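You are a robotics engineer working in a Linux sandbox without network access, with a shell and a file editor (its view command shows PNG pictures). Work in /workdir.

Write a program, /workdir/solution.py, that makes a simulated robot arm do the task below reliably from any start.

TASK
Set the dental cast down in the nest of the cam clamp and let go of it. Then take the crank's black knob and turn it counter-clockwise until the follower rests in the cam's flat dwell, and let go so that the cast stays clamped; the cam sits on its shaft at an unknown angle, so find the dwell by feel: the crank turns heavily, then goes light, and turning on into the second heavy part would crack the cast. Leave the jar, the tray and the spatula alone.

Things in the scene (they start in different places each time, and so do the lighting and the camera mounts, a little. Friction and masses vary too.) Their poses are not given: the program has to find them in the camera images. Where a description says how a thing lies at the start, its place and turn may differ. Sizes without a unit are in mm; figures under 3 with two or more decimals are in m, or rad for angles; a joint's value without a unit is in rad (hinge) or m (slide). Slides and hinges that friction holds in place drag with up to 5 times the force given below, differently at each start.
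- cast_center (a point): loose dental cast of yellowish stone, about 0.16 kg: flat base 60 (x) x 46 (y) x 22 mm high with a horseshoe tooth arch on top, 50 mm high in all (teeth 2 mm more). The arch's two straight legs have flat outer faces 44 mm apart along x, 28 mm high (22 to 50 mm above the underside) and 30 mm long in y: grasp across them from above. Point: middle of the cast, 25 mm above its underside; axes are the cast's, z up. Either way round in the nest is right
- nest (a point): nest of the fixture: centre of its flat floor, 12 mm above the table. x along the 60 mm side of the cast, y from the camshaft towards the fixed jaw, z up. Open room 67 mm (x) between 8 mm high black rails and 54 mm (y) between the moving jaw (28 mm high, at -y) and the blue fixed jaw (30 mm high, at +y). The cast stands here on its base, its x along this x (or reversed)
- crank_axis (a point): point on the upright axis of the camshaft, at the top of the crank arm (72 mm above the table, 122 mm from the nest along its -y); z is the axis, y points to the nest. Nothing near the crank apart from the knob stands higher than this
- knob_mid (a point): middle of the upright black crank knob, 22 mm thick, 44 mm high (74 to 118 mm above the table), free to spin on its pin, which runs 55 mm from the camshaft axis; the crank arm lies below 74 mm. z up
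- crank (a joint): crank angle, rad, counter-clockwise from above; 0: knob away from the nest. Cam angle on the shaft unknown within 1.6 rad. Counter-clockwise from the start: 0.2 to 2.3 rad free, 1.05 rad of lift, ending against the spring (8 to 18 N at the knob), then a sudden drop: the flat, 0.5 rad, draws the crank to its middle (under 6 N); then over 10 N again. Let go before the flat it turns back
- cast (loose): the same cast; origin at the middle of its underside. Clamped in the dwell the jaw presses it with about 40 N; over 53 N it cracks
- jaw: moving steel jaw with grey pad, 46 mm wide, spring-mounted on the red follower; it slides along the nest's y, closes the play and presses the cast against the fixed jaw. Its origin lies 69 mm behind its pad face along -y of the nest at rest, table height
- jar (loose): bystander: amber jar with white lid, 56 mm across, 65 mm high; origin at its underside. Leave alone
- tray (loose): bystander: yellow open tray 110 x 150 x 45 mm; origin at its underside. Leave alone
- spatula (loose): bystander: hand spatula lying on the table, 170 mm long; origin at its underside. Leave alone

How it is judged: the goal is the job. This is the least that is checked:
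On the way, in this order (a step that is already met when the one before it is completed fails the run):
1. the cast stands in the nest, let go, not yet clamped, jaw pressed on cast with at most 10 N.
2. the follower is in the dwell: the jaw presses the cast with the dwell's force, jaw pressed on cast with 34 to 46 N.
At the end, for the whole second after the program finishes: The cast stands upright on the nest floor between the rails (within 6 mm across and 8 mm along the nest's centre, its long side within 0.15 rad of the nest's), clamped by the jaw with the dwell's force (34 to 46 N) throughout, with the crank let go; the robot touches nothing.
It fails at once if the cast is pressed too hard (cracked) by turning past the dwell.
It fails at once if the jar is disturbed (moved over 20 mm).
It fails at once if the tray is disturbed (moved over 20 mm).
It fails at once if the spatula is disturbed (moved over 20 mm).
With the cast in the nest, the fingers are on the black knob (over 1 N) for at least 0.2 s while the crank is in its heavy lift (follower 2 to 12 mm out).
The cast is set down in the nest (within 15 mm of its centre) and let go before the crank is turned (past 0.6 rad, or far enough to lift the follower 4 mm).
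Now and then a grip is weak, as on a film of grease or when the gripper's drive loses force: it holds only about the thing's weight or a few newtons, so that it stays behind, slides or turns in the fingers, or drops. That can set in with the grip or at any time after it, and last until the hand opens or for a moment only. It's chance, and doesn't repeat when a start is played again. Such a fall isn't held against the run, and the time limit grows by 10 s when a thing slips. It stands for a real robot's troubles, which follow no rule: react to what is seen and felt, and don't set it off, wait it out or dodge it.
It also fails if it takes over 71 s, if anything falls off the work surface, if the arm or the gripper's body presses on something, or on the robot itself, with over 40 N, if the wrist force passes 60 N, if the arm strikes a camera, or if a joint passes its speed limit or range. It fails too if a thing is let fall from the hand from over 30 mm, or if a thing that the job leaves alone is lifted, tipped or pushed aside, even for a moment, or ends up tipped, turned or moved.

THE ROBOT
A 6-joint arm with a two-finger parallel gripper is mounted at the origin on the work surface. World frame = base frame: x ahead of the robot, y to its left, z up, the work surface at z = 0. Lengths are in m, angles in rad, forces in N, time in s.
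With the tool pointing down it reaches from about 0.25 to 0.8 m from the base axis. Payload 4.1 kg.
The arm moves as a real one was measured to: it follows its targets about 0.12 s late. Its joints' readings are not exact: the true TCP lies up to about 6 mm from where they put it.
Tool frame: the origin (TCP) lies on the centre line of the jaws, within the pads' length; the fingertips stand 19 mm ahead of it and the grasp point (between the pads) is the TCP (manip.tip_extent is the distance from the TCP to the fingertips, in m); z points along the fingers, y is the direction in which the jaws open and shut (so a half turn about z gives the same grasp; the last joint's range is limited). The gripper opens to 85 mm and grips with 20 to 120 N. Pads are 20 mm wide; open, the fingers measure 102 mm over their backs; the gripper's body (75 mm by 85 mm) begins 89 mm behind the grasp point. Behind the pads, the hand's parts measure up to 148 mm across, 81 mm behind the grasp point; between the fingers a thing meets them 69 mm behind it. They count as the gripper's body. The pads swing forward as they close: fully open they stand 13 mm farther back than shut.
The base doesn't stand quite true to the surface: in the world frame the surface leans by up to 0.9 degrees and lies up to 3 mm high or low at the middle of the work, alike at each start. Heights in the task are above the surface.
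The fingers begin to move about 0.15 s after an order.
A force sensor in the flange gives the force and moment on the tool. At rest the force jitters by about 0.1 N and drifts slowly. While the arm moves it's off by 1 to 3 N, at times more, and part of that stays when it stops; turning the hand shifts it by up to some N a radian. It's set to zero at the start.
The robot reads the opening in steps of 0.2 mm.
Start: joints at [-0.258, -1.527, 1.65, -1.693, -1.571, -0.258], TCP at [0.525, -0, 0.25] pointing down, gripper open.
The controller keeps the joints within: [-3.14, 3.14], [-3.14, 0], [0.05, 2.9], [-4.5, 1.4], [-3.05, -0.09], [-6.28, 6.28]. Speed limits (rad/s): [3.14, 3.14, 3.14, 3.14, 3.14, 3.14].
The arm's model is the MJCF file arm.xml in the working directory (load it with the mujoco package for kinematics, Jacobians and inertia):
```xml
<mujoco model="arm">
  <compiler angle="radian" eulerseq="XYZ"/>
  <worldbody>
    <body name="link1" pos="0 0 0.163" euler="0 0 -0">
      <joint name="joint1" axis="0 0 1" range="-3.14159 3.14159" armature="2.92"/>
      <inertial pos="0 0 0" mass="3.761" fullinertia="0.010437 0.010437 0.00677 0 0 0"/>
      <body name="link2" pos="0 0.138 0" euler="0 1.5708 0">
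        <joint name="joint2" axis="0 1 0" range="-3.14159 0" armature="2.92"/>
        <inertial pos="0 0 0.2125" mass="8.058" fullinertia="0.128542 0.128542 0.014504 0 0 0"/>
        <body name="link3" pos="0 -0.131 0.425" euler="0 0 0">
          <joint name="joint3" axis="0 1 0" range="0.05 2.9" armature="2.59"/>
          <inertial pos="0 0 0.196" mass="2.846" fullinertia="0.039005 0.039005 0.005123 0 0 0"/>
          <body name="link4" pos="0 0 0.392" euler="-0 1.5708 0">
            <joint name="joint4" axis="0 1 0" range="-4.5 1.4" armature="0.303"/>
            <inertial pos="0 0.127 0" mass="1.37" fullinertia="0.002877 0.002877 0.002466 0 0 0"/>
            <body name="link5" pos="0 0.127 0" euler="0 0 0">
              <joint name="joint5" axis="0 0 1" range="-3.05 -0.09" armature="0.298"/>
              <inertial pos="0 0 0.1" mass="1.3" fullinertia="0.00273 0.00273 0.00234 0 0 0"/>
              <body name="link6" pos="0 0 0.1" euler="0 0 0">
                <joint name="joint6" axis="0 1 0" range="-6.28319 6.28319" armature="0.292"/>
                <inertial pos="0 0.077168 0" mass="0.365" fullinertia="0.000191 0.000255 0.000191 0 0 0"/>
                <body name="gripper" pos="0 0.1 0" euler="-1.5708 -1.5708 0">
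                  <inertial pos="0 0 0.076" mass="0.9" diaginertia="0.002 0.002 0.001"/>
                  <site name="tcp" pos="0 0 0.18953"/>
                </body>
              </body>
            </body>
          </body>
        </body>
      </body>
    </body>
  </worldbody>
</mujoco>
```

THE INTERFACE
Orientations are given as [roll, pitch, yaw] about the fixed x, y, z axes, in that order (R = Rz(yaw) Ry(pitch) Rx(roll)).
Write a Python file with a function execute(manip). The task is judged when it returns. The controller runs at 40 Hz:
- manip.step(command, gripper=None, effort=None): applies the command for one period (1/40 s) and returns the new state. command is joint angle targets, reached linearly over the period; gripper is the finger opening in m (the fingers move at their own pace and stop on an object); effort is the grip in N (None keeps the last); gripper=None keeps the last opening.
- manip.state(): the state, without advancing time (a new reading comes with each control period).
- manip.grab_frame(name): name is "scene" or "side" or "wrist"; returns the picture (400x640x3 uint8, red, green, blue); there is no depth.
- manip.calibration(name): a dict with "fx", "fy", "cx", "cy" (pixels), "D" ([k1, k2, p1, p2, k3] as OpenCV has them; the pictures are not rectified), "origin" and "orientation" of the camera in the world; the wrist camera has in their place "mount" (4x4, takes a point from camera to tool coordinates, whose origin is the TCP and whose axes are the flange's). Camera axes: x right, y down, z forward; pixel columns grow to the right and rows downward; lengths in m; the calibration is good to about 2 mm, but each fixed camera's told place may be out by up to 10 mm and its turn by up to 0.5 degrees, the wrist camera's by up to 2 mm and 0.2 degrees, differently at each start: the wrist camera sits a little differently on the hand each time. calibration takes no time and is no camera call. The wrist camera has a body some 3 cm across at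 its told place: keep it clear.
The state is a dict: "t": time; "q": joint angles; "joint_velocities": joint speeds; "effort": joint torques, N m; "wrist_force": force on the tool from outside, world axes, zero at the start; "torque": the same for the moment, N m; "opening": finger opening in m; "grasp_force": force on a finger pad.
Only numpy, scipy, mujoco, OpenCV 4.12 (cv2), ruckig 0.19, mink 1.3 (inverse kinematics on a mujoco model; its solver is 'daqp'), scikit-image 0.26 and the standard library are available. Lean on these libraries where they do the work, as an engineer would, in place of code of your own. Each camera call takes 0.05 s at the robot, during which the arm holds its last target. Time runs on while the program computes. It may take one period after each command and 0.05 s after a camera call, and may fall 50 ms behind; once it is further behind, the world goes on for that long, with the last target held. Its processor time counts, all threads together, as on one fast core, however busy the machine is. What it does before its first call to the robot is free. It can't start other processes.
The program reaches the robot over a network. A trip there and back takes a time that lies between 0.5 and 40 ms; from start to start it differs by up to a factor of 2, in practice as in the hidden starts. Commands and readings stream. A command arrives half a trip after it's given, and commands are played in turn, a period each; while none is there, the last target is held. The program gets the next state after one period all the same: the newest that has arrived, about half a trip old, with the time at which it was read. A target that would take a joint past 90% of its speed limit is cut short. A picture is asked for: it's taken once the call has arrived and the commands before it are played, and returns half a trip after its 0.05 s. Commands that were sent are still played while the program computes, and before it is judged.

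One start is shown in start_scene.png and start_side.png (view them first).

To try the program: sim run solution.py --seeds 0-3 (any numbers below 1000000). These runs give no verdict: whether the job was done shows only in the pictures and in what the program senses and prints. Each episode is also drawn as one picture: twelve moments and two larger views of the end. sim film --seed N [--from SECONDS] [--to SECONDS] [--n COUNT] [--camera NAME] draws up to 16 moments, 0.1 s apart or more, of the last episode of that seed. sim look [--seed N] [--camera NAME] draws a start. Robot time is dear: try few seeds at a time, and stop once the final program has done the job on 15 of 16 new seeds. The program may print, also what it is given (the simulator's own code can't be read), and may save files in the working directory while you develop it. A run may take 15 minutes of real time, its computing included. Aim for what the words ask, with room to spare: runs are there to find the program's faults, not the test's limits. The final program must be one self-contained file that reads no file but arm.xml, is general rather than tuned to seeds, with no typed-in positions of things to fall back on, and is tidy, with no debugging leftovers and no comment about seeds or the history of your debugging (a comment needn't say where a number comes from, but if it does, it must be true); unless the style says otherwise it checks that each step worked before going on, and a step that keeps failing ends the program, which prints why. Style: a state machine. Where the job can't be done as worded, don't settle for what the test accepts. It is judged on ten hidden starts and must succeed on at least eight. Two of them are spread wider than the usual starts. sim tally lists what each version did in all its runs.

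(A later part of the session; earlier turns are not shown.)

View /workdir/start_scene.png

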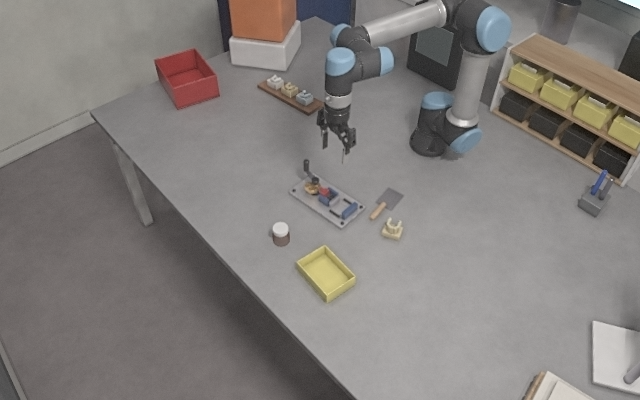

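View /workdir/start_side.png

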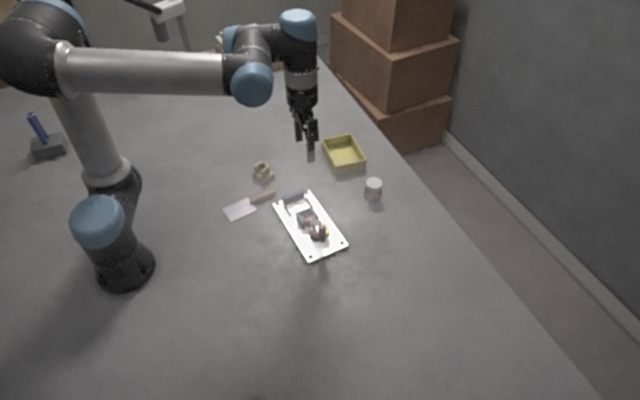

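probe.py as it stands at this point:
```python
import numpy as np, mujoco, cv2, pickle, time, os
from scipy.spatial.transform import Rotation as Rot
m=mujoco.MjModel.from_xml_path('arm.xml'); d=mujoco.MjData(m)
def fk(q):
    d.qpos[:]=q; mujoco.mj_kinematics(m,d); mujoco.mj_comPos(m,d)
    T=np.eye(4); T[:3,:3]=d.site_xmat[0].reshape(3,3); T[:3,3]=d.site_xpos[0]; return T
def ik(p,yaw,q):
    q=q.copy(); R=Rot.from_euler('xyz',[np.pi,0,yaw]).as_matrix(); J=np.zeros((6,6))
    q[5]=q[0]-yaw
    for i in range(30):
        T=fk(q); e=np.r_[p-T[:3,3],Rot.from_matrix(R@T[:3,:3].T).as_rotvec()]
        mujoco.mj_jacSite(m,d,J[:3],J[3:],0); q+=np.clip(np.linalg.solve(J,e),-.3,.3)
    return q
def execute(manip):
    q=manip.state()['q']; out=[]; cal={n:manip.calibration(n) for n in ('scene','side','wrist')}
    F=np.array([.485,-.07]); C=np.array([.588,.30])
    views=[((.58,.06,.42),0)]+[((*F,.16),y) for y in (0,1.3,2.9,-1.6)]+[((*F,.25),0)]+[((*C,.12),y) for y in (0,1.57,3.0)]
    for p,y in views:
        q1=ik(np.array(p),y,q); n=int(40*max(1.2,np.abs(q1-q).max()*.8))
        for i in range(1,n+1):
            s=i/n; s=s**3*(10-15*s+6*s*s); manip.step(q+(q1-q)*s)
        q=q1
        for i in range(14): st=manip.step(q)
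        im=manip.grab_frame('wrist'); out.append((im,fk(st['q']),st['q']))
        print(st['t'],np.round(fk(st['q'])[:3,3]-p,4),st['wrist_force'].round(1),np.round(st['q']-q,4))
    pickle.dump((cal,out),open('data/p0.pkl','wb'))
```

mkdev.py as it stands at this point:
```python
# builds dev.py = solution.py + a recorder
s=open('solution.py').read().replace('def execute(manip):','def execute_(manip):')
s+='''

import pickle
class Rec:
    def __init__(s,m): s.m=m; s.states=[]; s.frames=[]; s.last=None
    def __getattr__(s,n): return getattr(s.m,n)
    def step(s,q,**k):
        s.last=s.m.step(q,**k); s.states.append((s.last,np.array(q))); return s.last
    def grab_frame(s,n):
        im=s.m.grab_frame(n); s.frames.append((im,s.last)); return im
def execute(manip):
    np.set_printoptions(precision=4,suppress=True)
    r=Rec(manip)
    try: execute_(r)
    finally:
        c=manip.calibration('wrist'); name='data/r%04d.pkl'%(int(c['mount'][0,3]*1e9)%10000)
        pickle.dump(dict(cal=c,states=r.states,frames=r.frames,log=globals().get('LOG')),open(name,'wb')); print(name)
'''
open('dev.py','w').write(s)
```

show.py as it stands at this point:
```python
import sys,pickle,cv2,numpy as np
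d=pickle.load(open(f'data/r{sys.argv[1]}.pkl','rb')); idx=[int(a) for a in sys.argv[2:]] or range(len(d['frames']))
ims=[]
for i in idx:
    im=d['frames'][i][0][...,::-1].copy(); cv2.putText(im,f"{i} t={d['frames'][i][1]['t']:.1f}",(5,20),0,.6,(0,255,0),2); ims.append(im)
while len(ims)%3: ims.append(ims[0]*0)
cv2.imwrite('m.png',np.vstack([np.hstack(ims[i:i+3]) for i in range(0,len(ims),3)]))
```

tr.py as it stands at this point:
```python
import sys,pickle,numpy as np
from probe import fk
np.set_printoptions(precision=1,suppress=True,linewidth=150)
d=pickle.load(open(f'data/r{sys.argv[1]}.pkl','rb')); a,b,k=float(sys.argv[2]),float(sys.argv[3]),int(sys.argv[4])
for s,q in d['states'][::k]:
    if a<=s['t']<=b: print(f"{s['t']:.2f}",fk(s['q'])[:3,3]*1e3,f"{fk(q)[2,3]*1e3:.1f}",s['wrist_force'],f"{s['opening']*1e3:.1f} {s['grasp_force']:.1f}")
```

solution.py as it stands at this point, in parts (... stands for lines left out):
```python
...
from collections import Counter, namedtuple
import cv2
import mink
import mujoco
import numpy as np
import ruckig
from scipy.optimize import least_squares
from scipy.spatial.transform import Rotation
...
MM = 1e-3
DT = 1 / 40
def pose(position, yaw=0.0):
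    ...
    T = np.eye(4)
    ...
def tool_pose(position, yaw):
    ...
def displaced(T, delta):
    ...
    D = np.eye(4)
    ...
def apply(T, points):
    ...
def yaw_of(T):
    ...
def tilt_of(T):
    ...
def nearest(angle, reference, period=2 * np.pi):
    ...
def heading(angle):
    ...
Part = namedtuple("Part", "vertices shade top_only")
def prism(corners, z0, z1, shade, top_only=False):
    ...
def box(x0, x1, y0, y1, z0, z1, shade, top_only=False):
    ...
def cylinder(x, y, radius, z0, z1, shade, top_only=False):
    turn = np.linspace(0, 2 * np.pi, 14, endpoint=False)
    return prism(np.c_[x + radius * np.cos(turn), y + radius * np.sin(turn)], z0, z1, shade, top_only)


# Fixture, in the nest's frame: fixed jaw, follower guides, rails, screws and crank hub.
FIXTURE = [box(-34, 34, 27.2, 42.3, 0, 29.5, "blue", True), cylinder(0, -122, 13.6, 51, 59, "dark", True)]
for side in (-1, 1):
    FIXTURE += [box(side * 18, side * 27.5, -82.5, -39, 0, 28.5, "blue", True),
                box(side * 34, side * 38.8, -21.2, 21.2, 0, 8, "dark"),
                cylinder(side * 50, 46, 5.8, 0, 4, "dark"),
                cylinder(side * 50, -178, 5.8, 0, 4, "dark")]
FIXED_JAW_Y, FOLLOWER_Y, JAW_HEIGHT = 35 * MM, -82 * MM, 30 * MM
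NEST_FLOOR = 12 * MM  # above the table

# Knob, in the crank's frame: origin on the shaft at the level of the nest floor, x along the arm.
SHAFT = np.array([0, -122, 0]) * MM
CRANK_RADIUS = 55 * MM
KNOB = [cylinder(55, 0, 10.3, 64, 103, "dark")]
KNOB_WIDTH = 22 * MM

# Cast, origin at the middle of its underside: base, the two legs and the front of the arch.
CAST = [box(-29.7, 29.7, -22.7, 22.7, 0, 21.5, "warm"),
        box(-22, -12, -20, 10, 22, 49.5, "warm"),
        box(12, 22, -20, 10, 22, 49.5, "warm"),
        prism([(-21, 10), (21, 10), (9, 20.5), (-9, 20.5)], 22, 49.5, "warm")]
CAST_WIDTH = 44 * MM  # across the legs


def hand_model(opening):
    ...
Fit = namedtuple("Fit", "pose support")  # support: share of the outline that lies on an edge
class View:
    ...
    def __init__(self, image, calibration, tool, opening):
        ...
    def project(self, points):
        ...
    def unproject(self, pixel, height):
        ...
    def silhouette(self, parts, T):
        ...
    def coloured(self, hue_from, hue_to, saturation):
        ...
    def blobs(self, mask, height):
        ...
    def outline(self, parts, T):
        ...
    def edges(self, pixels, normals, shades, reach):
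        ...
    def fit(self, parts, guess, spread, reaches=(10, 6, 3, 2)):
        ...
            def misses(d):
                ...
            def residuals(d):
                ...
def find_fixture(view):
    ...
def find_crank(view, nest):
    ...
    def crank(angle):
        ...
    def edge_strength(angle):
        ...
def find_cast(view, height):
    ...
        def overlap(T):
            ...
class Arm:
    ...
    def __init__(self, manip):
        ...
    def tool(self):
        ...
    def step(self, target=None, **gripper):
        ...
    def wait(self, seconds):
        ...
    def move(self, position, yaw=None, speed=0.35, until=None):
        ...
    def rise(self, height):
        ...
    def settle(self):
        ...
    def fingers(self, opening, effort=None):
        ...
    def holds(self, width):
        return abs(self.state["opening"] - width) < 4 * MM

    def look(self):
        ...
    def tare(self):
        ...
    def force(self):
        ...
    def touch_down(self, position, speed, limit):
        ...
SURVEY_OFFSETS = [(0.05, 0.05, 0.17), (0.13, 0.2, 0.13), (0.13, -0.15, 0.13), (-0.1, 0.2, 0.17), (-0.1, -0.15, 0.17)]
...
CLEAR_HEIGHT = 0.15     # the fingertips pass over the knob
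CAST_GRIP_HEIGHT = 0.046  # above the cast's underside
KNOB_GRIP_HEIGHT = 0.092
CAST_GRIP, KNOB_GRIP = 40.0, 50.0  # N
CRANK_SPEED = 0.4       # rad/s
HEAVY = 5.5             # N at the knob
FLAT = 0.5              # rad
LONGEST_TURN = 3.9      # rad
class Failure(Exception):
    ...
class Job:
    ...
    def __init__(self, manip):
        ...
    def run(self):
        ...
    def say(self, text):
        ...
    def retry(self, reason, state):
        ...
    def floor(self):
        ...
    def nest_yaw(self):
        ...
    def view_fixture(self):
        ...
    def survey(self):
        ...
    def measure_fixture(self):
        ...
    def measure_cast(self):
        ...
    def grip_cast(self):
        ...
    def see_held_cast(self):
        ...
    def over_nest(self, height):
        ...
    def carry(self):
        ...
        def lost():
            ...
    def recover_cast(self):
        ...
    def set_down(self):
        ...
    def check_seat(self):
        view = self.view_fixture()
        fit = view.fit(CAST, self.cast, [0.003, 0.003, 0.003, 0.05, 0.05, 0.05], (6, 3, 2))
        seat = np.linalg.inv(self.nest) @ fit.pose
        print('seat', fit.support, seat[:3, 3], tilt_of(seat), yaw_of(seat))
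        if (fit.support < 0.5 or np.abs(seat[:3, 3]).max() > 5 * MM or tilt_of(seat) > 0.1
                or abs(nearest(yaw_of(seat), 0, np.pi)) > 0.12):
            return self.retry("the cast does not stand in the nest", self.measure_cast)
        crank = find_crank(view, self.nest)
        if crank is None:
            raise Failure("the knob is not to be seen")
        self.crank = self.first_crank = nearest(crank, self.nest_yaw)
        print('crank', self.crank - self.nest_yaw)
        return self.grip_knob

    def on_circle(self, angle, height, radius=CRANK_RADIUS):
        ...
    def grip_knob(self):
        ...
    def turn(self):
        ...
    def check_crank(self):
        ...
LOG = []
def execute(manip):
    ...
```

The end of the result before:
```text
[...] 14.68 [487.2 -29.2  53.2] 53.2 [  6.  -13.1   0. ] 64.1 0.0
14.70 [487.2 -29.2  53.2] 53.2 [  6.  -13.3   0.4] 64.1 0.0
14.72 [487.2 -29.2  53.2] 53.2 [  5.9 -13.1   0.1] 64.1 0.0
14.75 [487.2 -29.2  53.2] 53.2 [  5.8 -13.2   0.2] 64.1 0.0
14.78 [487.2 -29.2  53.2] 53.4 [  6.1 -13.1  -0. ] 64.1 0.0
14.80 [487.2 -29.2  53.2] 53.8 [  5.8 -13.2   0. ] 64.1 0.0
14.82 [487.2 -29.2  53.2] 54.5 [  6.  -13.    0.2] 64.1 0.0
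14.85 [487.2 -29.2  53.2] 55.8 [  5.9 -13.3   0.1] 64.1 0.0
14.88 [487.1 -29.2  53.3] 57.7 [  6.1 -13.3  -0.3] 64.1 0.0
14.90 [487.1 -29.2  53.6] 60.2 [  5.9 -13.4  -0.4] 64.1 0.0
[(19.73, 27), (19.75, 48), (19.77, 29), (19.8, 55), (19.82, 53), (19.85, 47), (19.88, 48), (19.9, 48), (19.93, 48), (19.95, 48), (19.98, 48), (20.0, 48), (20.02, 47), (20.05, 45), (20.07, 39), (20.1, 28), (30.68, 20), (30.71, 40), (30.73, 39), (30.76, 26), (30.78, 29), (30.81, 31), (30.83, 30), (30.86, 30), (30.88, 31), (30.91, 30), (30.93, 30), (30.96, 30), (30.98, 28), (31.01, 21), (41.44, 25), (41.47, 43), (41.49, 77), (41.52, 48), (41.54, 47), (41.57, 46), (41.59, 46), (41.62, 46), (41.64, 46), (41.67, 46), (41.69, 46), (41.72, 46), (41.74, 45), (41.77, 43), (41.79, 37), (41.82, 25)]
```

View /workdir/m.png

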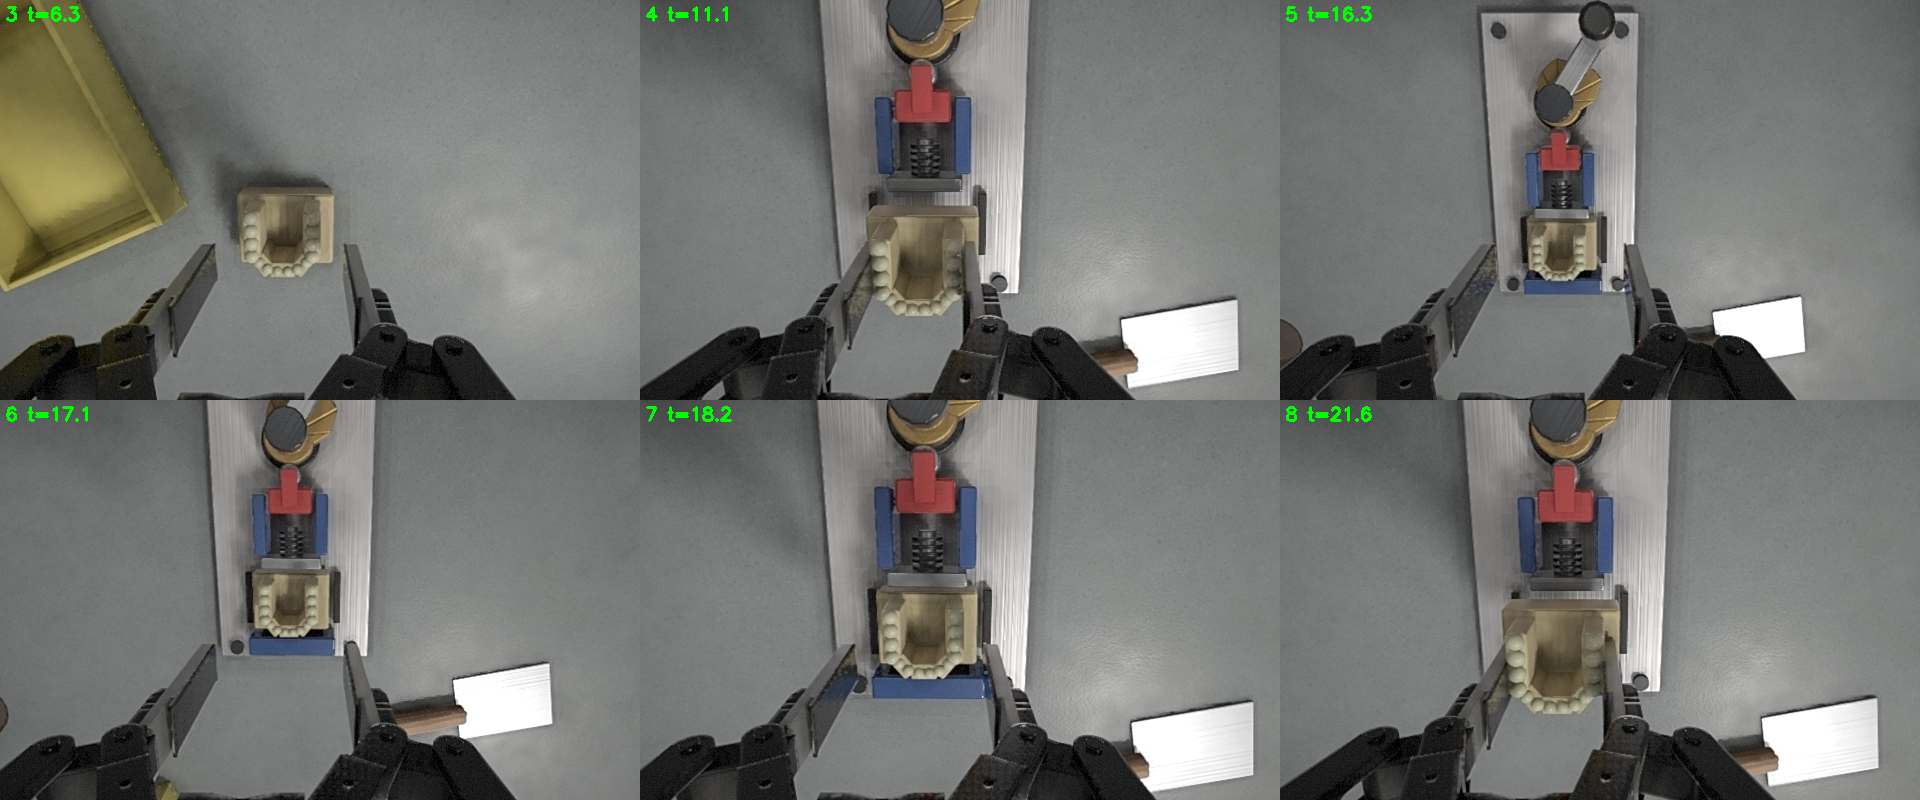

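```bash
cd /workdir; cat > util.py <<'E'
from solution import *
import pickle,sys
from probe import fk
np.set_printoptions(precision=4,suppress=True,linewidth=150)
def load(n):
    d=pickle.load(open(f'data/r{n}.pkl','rb')); return d
def view(d,i):
    im,s=d['frames'][i]; v=View(im,d['cal'],fk(s['q']),s['opening']); v.im=im; return v
def draw(v,parts,T,z=4,crop=75):
    im=cv2.resize(v.im[...,::-1],None,fx=z,fy=z,interpolation=cv2.INTER_CUBIC); p,n,s=v.outline(parts,T); px=v.project(apply(T,p))
    for u in px: cv2.circle(im,tuple(np.round((u+.5)*z-.5).astype(int)),2,(0,255,0),-1)
    c=(px.mean(0)*z); return cv2.getRectSubPix(im,(2*crop*z,2*crop*z),tuple(map(float,c)))
E
cat > t1.py <<'E'
from util import *
d=load(8522); ims=[]
v=view(d,1); nest=find_fixture(v)
for i,h in ((2,-.003),(3,-.003),(4,.047),(5,.007),(7,.007),(8,.047)):
    v=view(d,i); c=find_cast(v,h)
    f=v.fit(CAST,c,[.004,.004,.005,.002,.002,.05]); f2=v.fit(CAST,f.pose,[.004,.004,.005,.1,.01,.05])
    print(i,f.support,apply(np.linalg.inv(nest),f.pose[:3,3]),f.pose[2,3],f2.pose[:3,2],f2.pose[2,3]); ims.append(draw(v,CAST,f.pose))
cv2.imwrite('m.png',np.vstack([np.hstack(ims[:3]),np.hstack(ims[3:])]))
E
python t1.py
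```

View /workdir/m.png

```text
2 0.9384615384615385 [ 0.009   0.3517 -0.013 ] -0.0038821242884274874 [-0.0225 -0.066   0.9976] -0.0012769321465965558
3 0.9651162790697675 [ 0.0086  0.3499 -0.0114] -0.0022412884661845464 [-0.0177 -0.0476  0.9987] -0.0012238084204610786
4 0.921875 [-0.0014  0.0006  0.0376] 0.04498502436691031 [-0.0167 -0.0542  0.9984] 0.04781866383376339
5 0.6451612903225806 [ 0.0007  0.0006 -0.0002] 0.007216306867983182 [-0.0407 -0.1613  0.9861] 0.010256190813339668
7 0.8202247191011236 [ 0.0006  0.0011 -0.0016] 0.00576898308948752 [-0.0483 -0.1521  0.9872] 0.008670381722786025
8 0.9242424242424242 [-0.0001 -0.0048  0.0467] 0.054009639120916816 [-0.0177 -0.0544  0.9984] 0.0575583652831644
```

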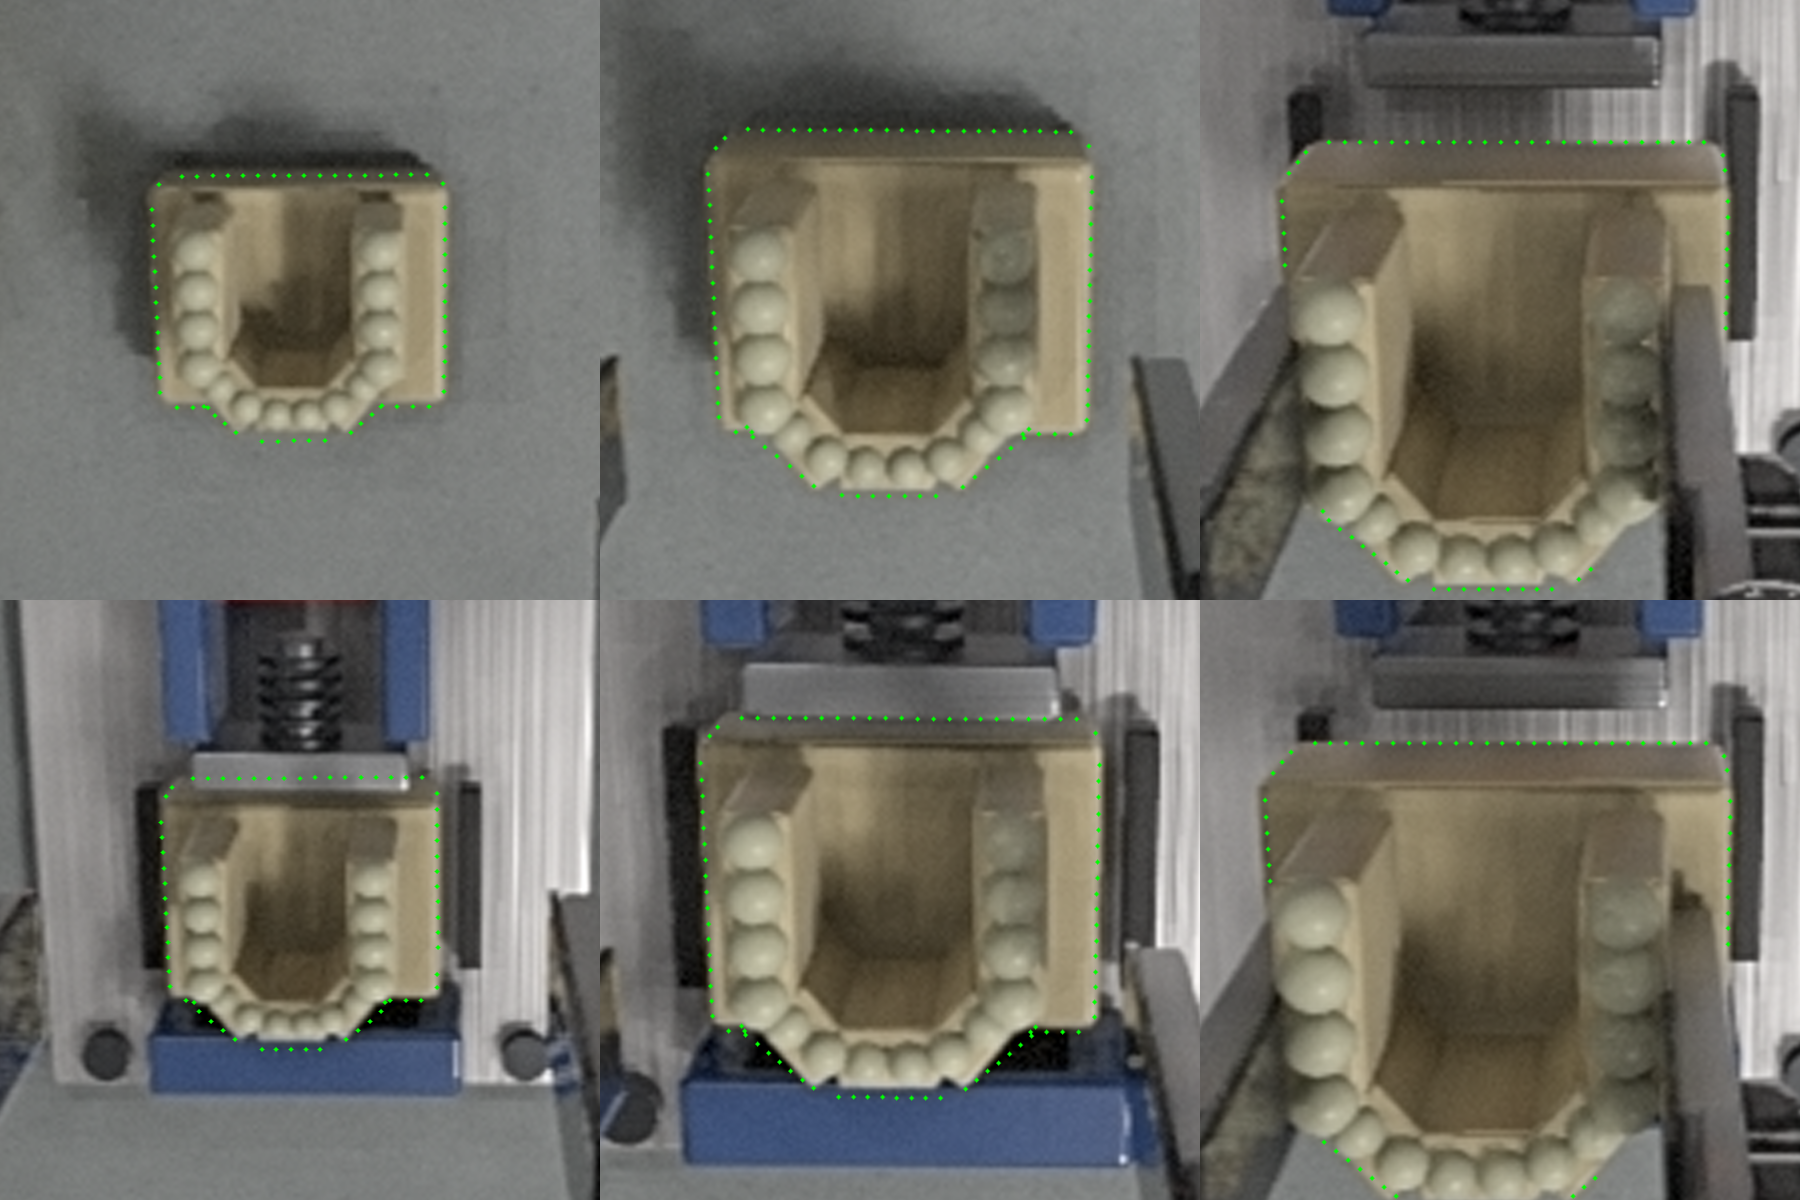

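```bash
cd /workdir; python - <<'E'
s=open('solution.py').read()
def rep(a,b):
    global s
    assert s.count(a)==1,(a,s.count(a)); s=s.replace(a,b)
rep('box(-29.7, 29.7, -22.7, 22.7, 0, 21.5, "warm")','box(-29.7, 29.7, -22.7, 22.7, 1.5, 21.5, "warm")')
rep('(9, 20.5), (-9, 20.5)','(10, 19.7), (-10, 19.7)')
rep('FIXED_JAW_Y, FOLLOWER_Y','MOVING_JAW = [box(-25, 25, -36, -25, 0, 28, None)]\nFIXED_JAW_Y, FOLLOWER_Y')
rep('''        fit = view.fit(CAST, self.cast, [0.003, 0.003, 0.003, 0.05, 0.05, 0.05], (6, 3, 2))
''','''        view.hand |= view.silhouette(MOVING_JAW, self.nest)
        fit = view.fit(CAST, pose(self.cast[:3, 3], yaw_of(self.cast)), [0.003, 0.003, 0.003, 0.01, 0.03, 0.05], (6, 3, 2))
''')
rep("abs(self.state[\"opening\"] - width) < 4 * MM","abs(self.state[\"opening\"] + 2 * MM - width) < 4 * MM")
open('solution.py','w').write(s)
E
python t1.py; python mkdev.py; sim run dev.py --seeds 0
cat > lg.py <<'E'
import sys,pickle,numpy as np,cv2
rows=[]
for n in sys.argv[1:]:
    L=np.array(pickle.load(open(f'data/r{n}.pkl','rb'))['log']); im=np.full((330,900,3),255,'u1')
    X=lambda a:((a+1)*180).astype(int); Y=lambda f:(220-f*9).astype(int)
    for f in range(-10,25,5): cv2.line(im,(0,220-f*9),(900,220-f*9),(200,200,200) if f else (0,0,0)); cv2.putText(im,str(f),(0,220-f*9),0,.4,0)
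    for a in np.arange(-1,4,.5): cv2.line(im,(int((a+1)*180),0),(int((a+1)*180),330),(220,220,220)); cv2.putText(im,str(a),(int((a+1)*180),325),0,.4,0)
    if len(L):
      for y,c in ((L[:,3],(0,180,0)),(L[:,4],(255,150,0)),((L[:,5]-.055)*1e3,(200,0,200)),(L[:,6]*1e3,(0,160,200)),(L[:,7]/5,(120,120,120)),(L[:,2],(0,0,255))):
        cv2.polylines(im,[np.c_[X(L[:,1]),Y(y)].astype('i4')],False,c,1,cv2.LINE_AA)
    cv2.putText(im,n,(40,20),0,.6,0); rows.append(im)
if len(rows)>2:
    if len(rows)%2: rows.append(rows[0]*0)
    rows=[np.hstack(rows[i:i+2]) for i in range(0,len(rows),2)]
cv2.imwrite('m.png',np.vstack(rows))
E
python lg.py 8522
```

View /workdir/m.png

```text
2 1.0 [ 0.0089  0.3514 -0.0126] -0.0034910150221008148 [-0.017  -0.0475  0.9987] -0.0014092439539945103
3 0.9885057471264368 [ 0.0085  0.3495 -0.0107] -0.0016254835744926115 [-0.0105 -0.0303  0.9995] -0.0010486529838449302
4 0.9841269841269841 [-0.0016 -0.0001  0.0389] 0.04626375988118166 [-0.0058 -0.0158  0.9999] 0.047085690321549765
5 0.7540983606557377 [ 0.0007  0.0006 -0.0004] 0.0069902609820580415 [-0.0361 -0.1437  0.989 ] 0.00990556508576467
7 0.9540229885057471 [ 0.0006  0.0011 -0.0018] 0.00554561375772117 [-0.0424 -0.1332  0.9902] 0.008394487073875719
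8 0.9701492537313433 [-0.0003 -0.0056  0.0482] 0.05549775578036861 [-0.0065 -0.0271  0.9996] 0.05747309317033317
seed 0: ran (31.9 s, 0.28 s of it while the program computed)
  peaks (forces smoothed over 0.04 s; joint_speed as a share of its limit): {'wrist_N': 23.47, 'joint_speed': 0.48}
  printed:
      0.0 s  survey
      1.2 s  measure_fixture
    0.9346733668341709 [ 0.4863 -0.0263  0.0073] [-0.0036 -0.0039  1.    ] -0.2796594462783204
      3.2 s  measure_cast
    [ 0.5923  0.3095 -0.005 ] -0.32315939412708555
      5.1 s  grip_cast
    0.9885057471264368 [ 0.5911  0.3074 -0.0019] -0.32434989120050994
      7.9 s  carry
    held 0.984375 [-0.0022  0.0017  0.0471] 0.021748993854171207
     10.8 s  set_down
    touch True -0.0004336041027087007
     14.5 s  check_seat
    seat 0.9777777777777777 [ 0.0004 -0.0003  0.0012] 0.016545118750820858 -0.001563599176028749
    crank -0.5712970604148786
     16.1 s  grip_knob
    crank -0.5942793219158988 -2.444735094989116
     19.3 s  turn
    end [ 0.0465 -2.0035  9.7108] 2.8072831780840954
     28.9 s  check_crank
    crank 2.7545724573793784 2.599858481656826
     30.4 s  done: the cast is clamped and the crank rests in the dwell
    data/r8522.pkl
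seed 0 drawn, picture: /workdir/pics/film_4_0.png
1 run
```

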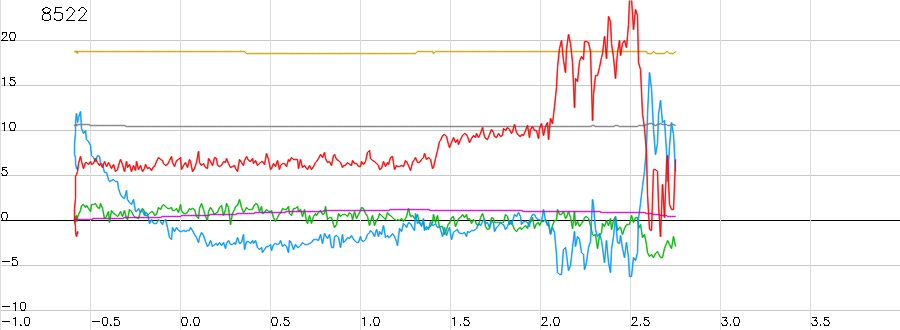

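```bash
cd /workdir; python show.py 8522 5 6 7; python - <<'E'
from util import *
np.set_printoptions(precision=2)
d=load(8522); L=np.array(d['log']); print(L[:14,:5]); print(L[-80:,:5])
for s,q in d['states'][40:130:4]:
    T=fk(s['q']); y=yaw_of(T); f=s['wrist_force']; g=(f[0]+1j*f[1]-(np.exp(1j*y)-1)*(1.75+9j))*np.exp(-1j*y); print(round(s['t'],2),round(y,2),np.round(g,1))
E
python tr.py 8522 28.6 29.6 2
```

View /workdir/m.png

View /workdir/pics/film_4_0.png

```text
[[19.32 -0.57 -1.36 -0.16  5.69]
 [19.35 -0.57 -1.49  0.03  5.84]
 [19.38 -0.57 -1.33  0.15  5.56]
 [19.4  -0.58 -1.82  0.48  5.75]
 [19.43 -0.58 -1.38 -0.3   6.31]
 [19.45 -0.58 -0.71 -0.04  6.98]
 [19.48 -0.58 -0.02 -0.    7.22]
 [19.5  -0.58  1.3   0.1   8.44]
 [19.52 -0.58  2.42  0.37  9.68]
 [19.55 -0.58  4.8   0.41 10.97]
 [19.57 -0.57  5.03  0.06 11.89]
 [19.6  -0.57  5.4   0.27 10.79]
 [19.62 -0.56  6.29  0.64 11.38]
 [19.65 -0.55  7.06  1.03 12.01]]
[[25.95  1.96 10.36  0.33  0.56]
 [25.98  1.97  9.91 -0.91  0.64]
 [26.    1.98  9.93 -0.34  0.14]
 [26.02  1.99  9.1  -0.33  0.02]
 [26.05  2.   10.17 -0.59  0.01]
 [26.07  2.01 10.76 -0.21 -0.19]
 [26.1   2.02  9.4  -0.16  1.19]
 [26.12  2.03 10.36  0.1  -0.08]
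 [26.15  2.04 10.86 -0.65 -0.53]
 [26.18  2.05  8.95 -0.46 -0.15]
 [26.2   2.06 11.29 -1.47 -1.56]
 [26.23  2.07 10.67 -0.66 -0.78]
 [26.25  2.08 12.63 -0.04 -1.44]
 [26.27  2.09 14.69 -0.01 -3.86]
 [26.3   2.1  16.9   1.12 -5.84]
 [26.32  2.11 19.01  0.58 -6.1 ]
 [26.35  2.12 19.89  0.61 -6.03]
 [26.38  2.13 17.73  0.98 -3.28]
 [26.4   2.14 16.37  0.11 -3.01]
 [26.43  2.15 18.92  0.28 -3.83]
 [26.45  2.16 20.63  0.9  -5.64]
 [26.48  2.17 19.67  0.26 -5.11]
 [26.5   2.18 17.46 -0.95 -3.02]
 [26.52  2.19 12.48  0.99 -1.23]
 [26.55  2.2  15.76 -0.62 -2.9 ]
 [26.57  2.21 15.42 -0.18 -1.8 ]
 [26.6   2.22 17.57 -0.68 -2.18]
 [26.62  2.23 18.2  -0.34 -3.59]
 [26.65  2.24 17.88 -0.08 -3.8 ]
 [26.68  2.25 19.89  0.25 -5.54]
 [26.7   2.26 19.78  0.44 -4.74]
 [26.73  2.27 19.74  0.15 -3.06]
 [26.75  2.28 18.69 -0.66 -2.37]
 [26.77  2.29 11.01 -1.56  2.27]
 [26.8   2.3  14.   -1.71  1.61]
 [26.82  2.31 16.05 -1.58 -1.01]
 [26.85  2.32 16.01 -3.15 -1.86]
 [26.88  2.33 16.9  -1.69 -1.45]
 [26.9   2.34 18.03 -1.44 -2.25]
 [26.93  2.35 18.45 -0.41 -3.05]
 [26.95  2.36 20.4  -0.69 -4.69]
 [26.98  2.37 17.97 -0.04 -2.32]
 [27.    2.38 22.59 -0.65 -4.7 ]
 [27.02  2.39 22.06  0.12 -5.8 ]
 [27.05  2.4  19.57 -1.11 -3.27]
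 [27.07  2.41 18.04 -0.11 -1.83]
 [27.1   2.42 15.75  0.42  0.33]
 [27.12  2.43 18.58 -1.14 -2.45]
 [27.15  2.44 19.9  -0.81 -2.61]
 [27.18  2.45 18.25 -0.84 -1.69]
 [27.2   2.46 19.61 -1.63 -3.12]
 [27.23  2.47 19.99 -0.97 -4.22]
 [27.25  2.48 19.18 -0.55 -2.5 ]
 [27.27  2.49 21.68 -0.53 -4.17]
 [27.3   2.5  24.56 -0.45 -6.27]
 [27.32  2.51 24.67  0.54 -6.31]
 [27.35  2.52 21.14 -0.31 -4.2 ]
 [27.38  2.53 23.36  0.31 -4.51]
 [27.4   2.54 22.75  0.24 -3.57]
 [27.43  2.55 17.46 -0.92  0.16]
 [27.45  2.56 16.74 -0.52  1.83]
 [27.48  2.57 11.88 -1.93  3.76]
 [27.5   2.58 10.21 -1.62  5.44]
 [27.52  2.59  7.45 -2.71  8.18]
 [27.55  2.6   2.87 -3.66 11.75]
 [27.57  2.61 -1.   -4.01 16.34]
 [27.6   2.62 -1.19 -3.85 14.62]
 [27.62  2.63  5.58 -4.15 10.05]
 [27.65  2.64  5.59 -3.77  7.32]
 [27.68  2.65  5.39 -3.53  8.49]
 [27.7   2.66  1.74 -3.71 11.73]
 [27.73  2.67 -1.78 -4.17 13.29]
 [27.75  2.68  3.95 -4.14 10.87]
 [27.77  2.69  0.26 -3.15 11.02]
 [27.8   2.7   6.14 -2.63  7.58]
 [27.82  2.71  7.17 -2.31  4.31]
 [27.85  2.72  1.7  -2.75  8.15]
 [27.88  2.73  1.2  -3.2  10.87]
 [27.9   2.74  1.12 -1.87  9.48]
 [27.93  2.75  6.74 -2.91  5.37]]
1.01 0.0 (0.3+0.6j)
1.11 0.0 (-0+0.1j)
1.21 0.0 (-0.1+0.1j)
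1.57 -0.0 (-0-0.1j)
1.67 -0.0 (0.5+0.9j)
1.77 -0.04 (0.1+1.5j)
1.87 -0.11 (0.4+1.2j)
1.97 -0.23 (1.3+0.4j)
2.07 -0.39 (0.3-0.4j)
2.17 -0.57 (-0.9+0j)
2.27 -0.75 (-1+0.3j)
2.37 -0.93 (-0.6-0.5j)
2.47 -1.11 (-0.6+0.5j)
2.57 -1.29 (0.2+0.4j)
2.67 -1.47 (-0.5+0j)
2.77 -1.62 (-1.8+0.6j)
2.87 -1.74 (1.2-0.1j)
2.97 -1.81 (-0.4-0.1j)
3.07 -1.84 (-0.4+0.9j)
3.17 -1.85 (0.1+0.2j)
3.35 -1.85 (0.1+0.4j)
3.45 -1.85 (0.2+0.3j)
3.55 -1.85 (1.1-0.1j)
28.62 [484.5 -98.9  99.4] 98.9 [-8.8 -3.7  8.5] 18.5 53.0
28.68 [484.5 -98.9  99.4] 98.9 [-7.9 -4.   8.1] 18.5 52.8
28.73 [484.5 -98.9  99.4] 98.9 [-8.3 -3.6  8.6] 18.5 52.9
28.77 [484.5 -98.9  99.4] 98.9 [-8.2 -3.6  8.5] 18.5 52.9
28.82 [484.5 -98.9  99.4] 98.9 [-8.9 -3.6  8.2] 18.5 52.8
28.88 [484.5 -98.9  99.4] 98.9 [-8.4 -3.7  8.3] 18.5 52.9
28.93 [484.5 -98.9  99.4] 98.9 [-8.7 -4.3  9.2] 18.5 52.9
28.98 [484.5 -98.9  99.4] 98.9 [-8.6 -3.6  8.9] 18.5 52.9
29.02 [484.5 -98.9  99.4] 98.9 [-7.5 -4.   8.2] 18.5 52.8
29.07 [484.5 -98.9  99.4] 98.9 [-7.6 -4.5  8.6] 18.5 52.9
29.12 [484.5 -98.9  99.4] 98.9 [-6.7 -4.6  0.6] 20.2 30.1
29.18 [484.3 -98.7  99.1] 98.9 [-8.2 -2.6 -0.3] 27.0 0.0
29.23 [484.2 -98.6  98.9] 98.9 [-8.6 -2.8 -0.6] 34.6 0.0
29.27 [484.2 -98.6  98.9] 98.9 [-8.1 -2.6 -0.4] 42.1 0.0
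29.32 [484.2 -98.6  98.9] 98.9 [-8.1 -2.7 -0. ] 49.5 0.0
29.38 [484.2 -98.6  98.9] 98.9 [-8.3 -2.5 -0.3] 57.1 0.0
29.43 [484.2 -98.6  98.9] 98.9 [-8.2 -2.3 -0.4] 59.9 0.0
29.48 [484.2 -98.6  98.9] 98.9 [-8.  -2.5 -0.4] 59.9 0.0
29.52 [484.2 -98.6  98.9] 98.9 [-8.1 -2.4 -0.6] 59.9 0.0
29.57 [484.2 -98.6  98.9] 99.1 [-8.2 -2.6 -0.5] 59.9 0.0
```

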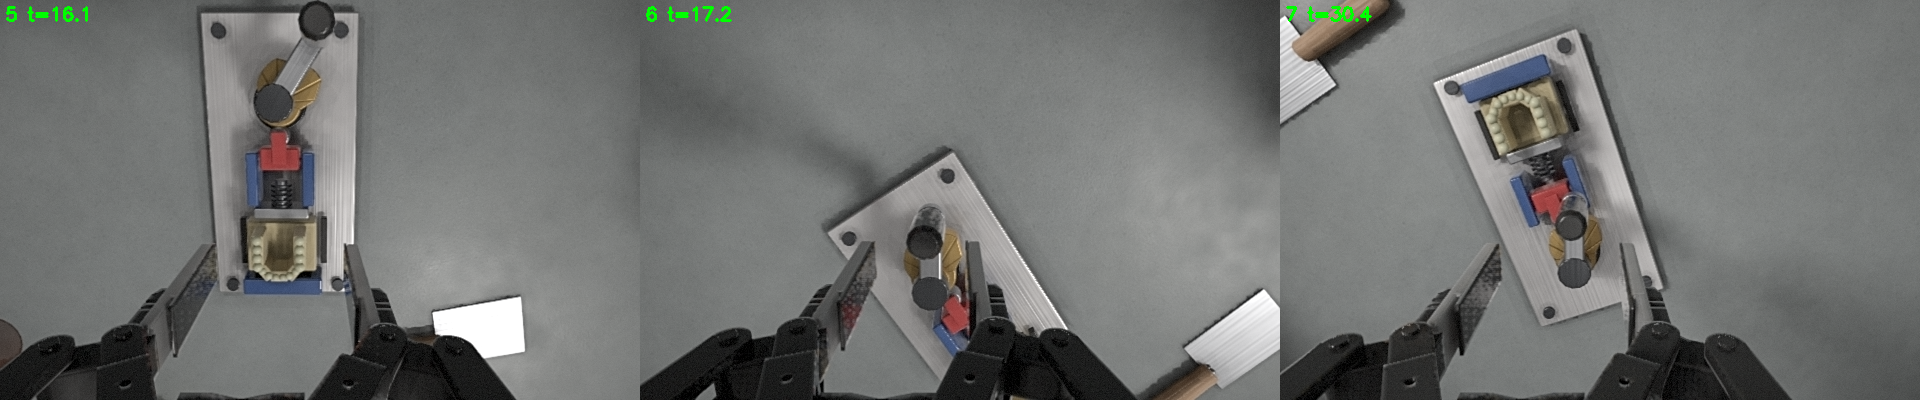

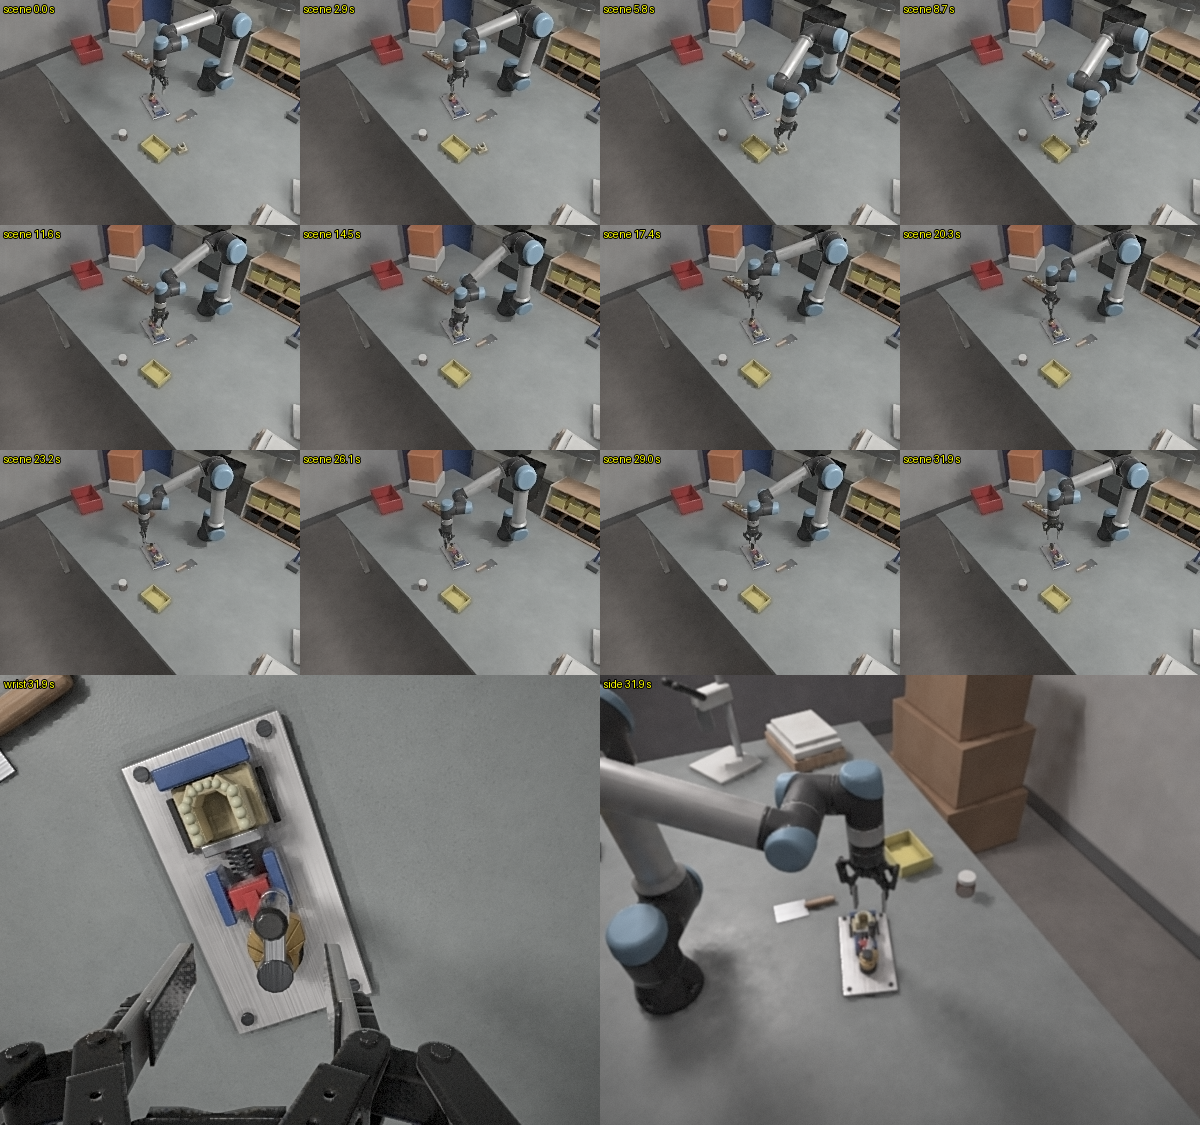

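```bash
cd /workdir; cat > t2.py <<'E'
from util import *
cal,out=pickle.load(open('data/p0.pkl','rb')); d=load(8522)
V=[]
for i in (2,3,4,5):
    v=View(out[i][0],cal['wrist'],out[i][1],.085); v.im=out[i][0]; V.append(v)
V+=[view(d,5),view(d,7)]
FOL=[box(-15.7,15.7,-86,-69,8,28,'red',True),box(-6,6,-100.5,-75,28,33,'red',True)]
ims=[]
nest=find_fixture(V[2])
for v in V:
    n=v.fit(FIXTURE,nest,[.003,.003,.003,.005,.005,.01]).pose
    fits=[v.fit(FOL,n@pose([0,l,0]),[.0005,.004,.0005,.001,.001,.001],(4,2)) for l in (0,.007,.014)]
    print([(round(f.support,2),round(apply(np.linalg.inv(n),f.pose[:3,3])[1]*1e3,1)) for f in fits]); f=max(fits,key=lambda f:f.support)
    ims.append(draw(v,FOL,f.pose,7,42))
cv2.imwrite('m.png',np.vstack([np.hstack(ims[:3]),np.hstack(ims[3:])]))
E
python t2.py
```

View /workdir/m.png

```text
[(np.float64(0.82), np.float64(-1.1)), (np.float64(1.0), np.float64(1.2)), (np.float64(0.28), np.float64(14.0))]
[(np.float64(0.83), np.float64(-0.9)), (np.float64(1.0), np.float64(1.7)), (np.float64(0.17), np.float64(14.0))]
[(np.float64(1.0), np.float64(-0.1)), (np.float64(0.48), np.float64(7.0)), (np.float64(0.26), np.float64(14.0))]
[(np.float64(0.93), np.float64(-0.7)), (np.float64(1.0), np.float64(0.8)), (np.float64(0.14), np.float64(14.0))]
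[(np.float64(1.0), np.float64(0.0)), (np.float64(1.0), np.float64(1.3)), (np.float64(0.18), np.float64(14.0))]
[(np.float64(0.12), np.float64(-0.0)), (np.float64(0.69), np.float64(11.6)), (np.float64(0.75), np.float64(12.2))]
```

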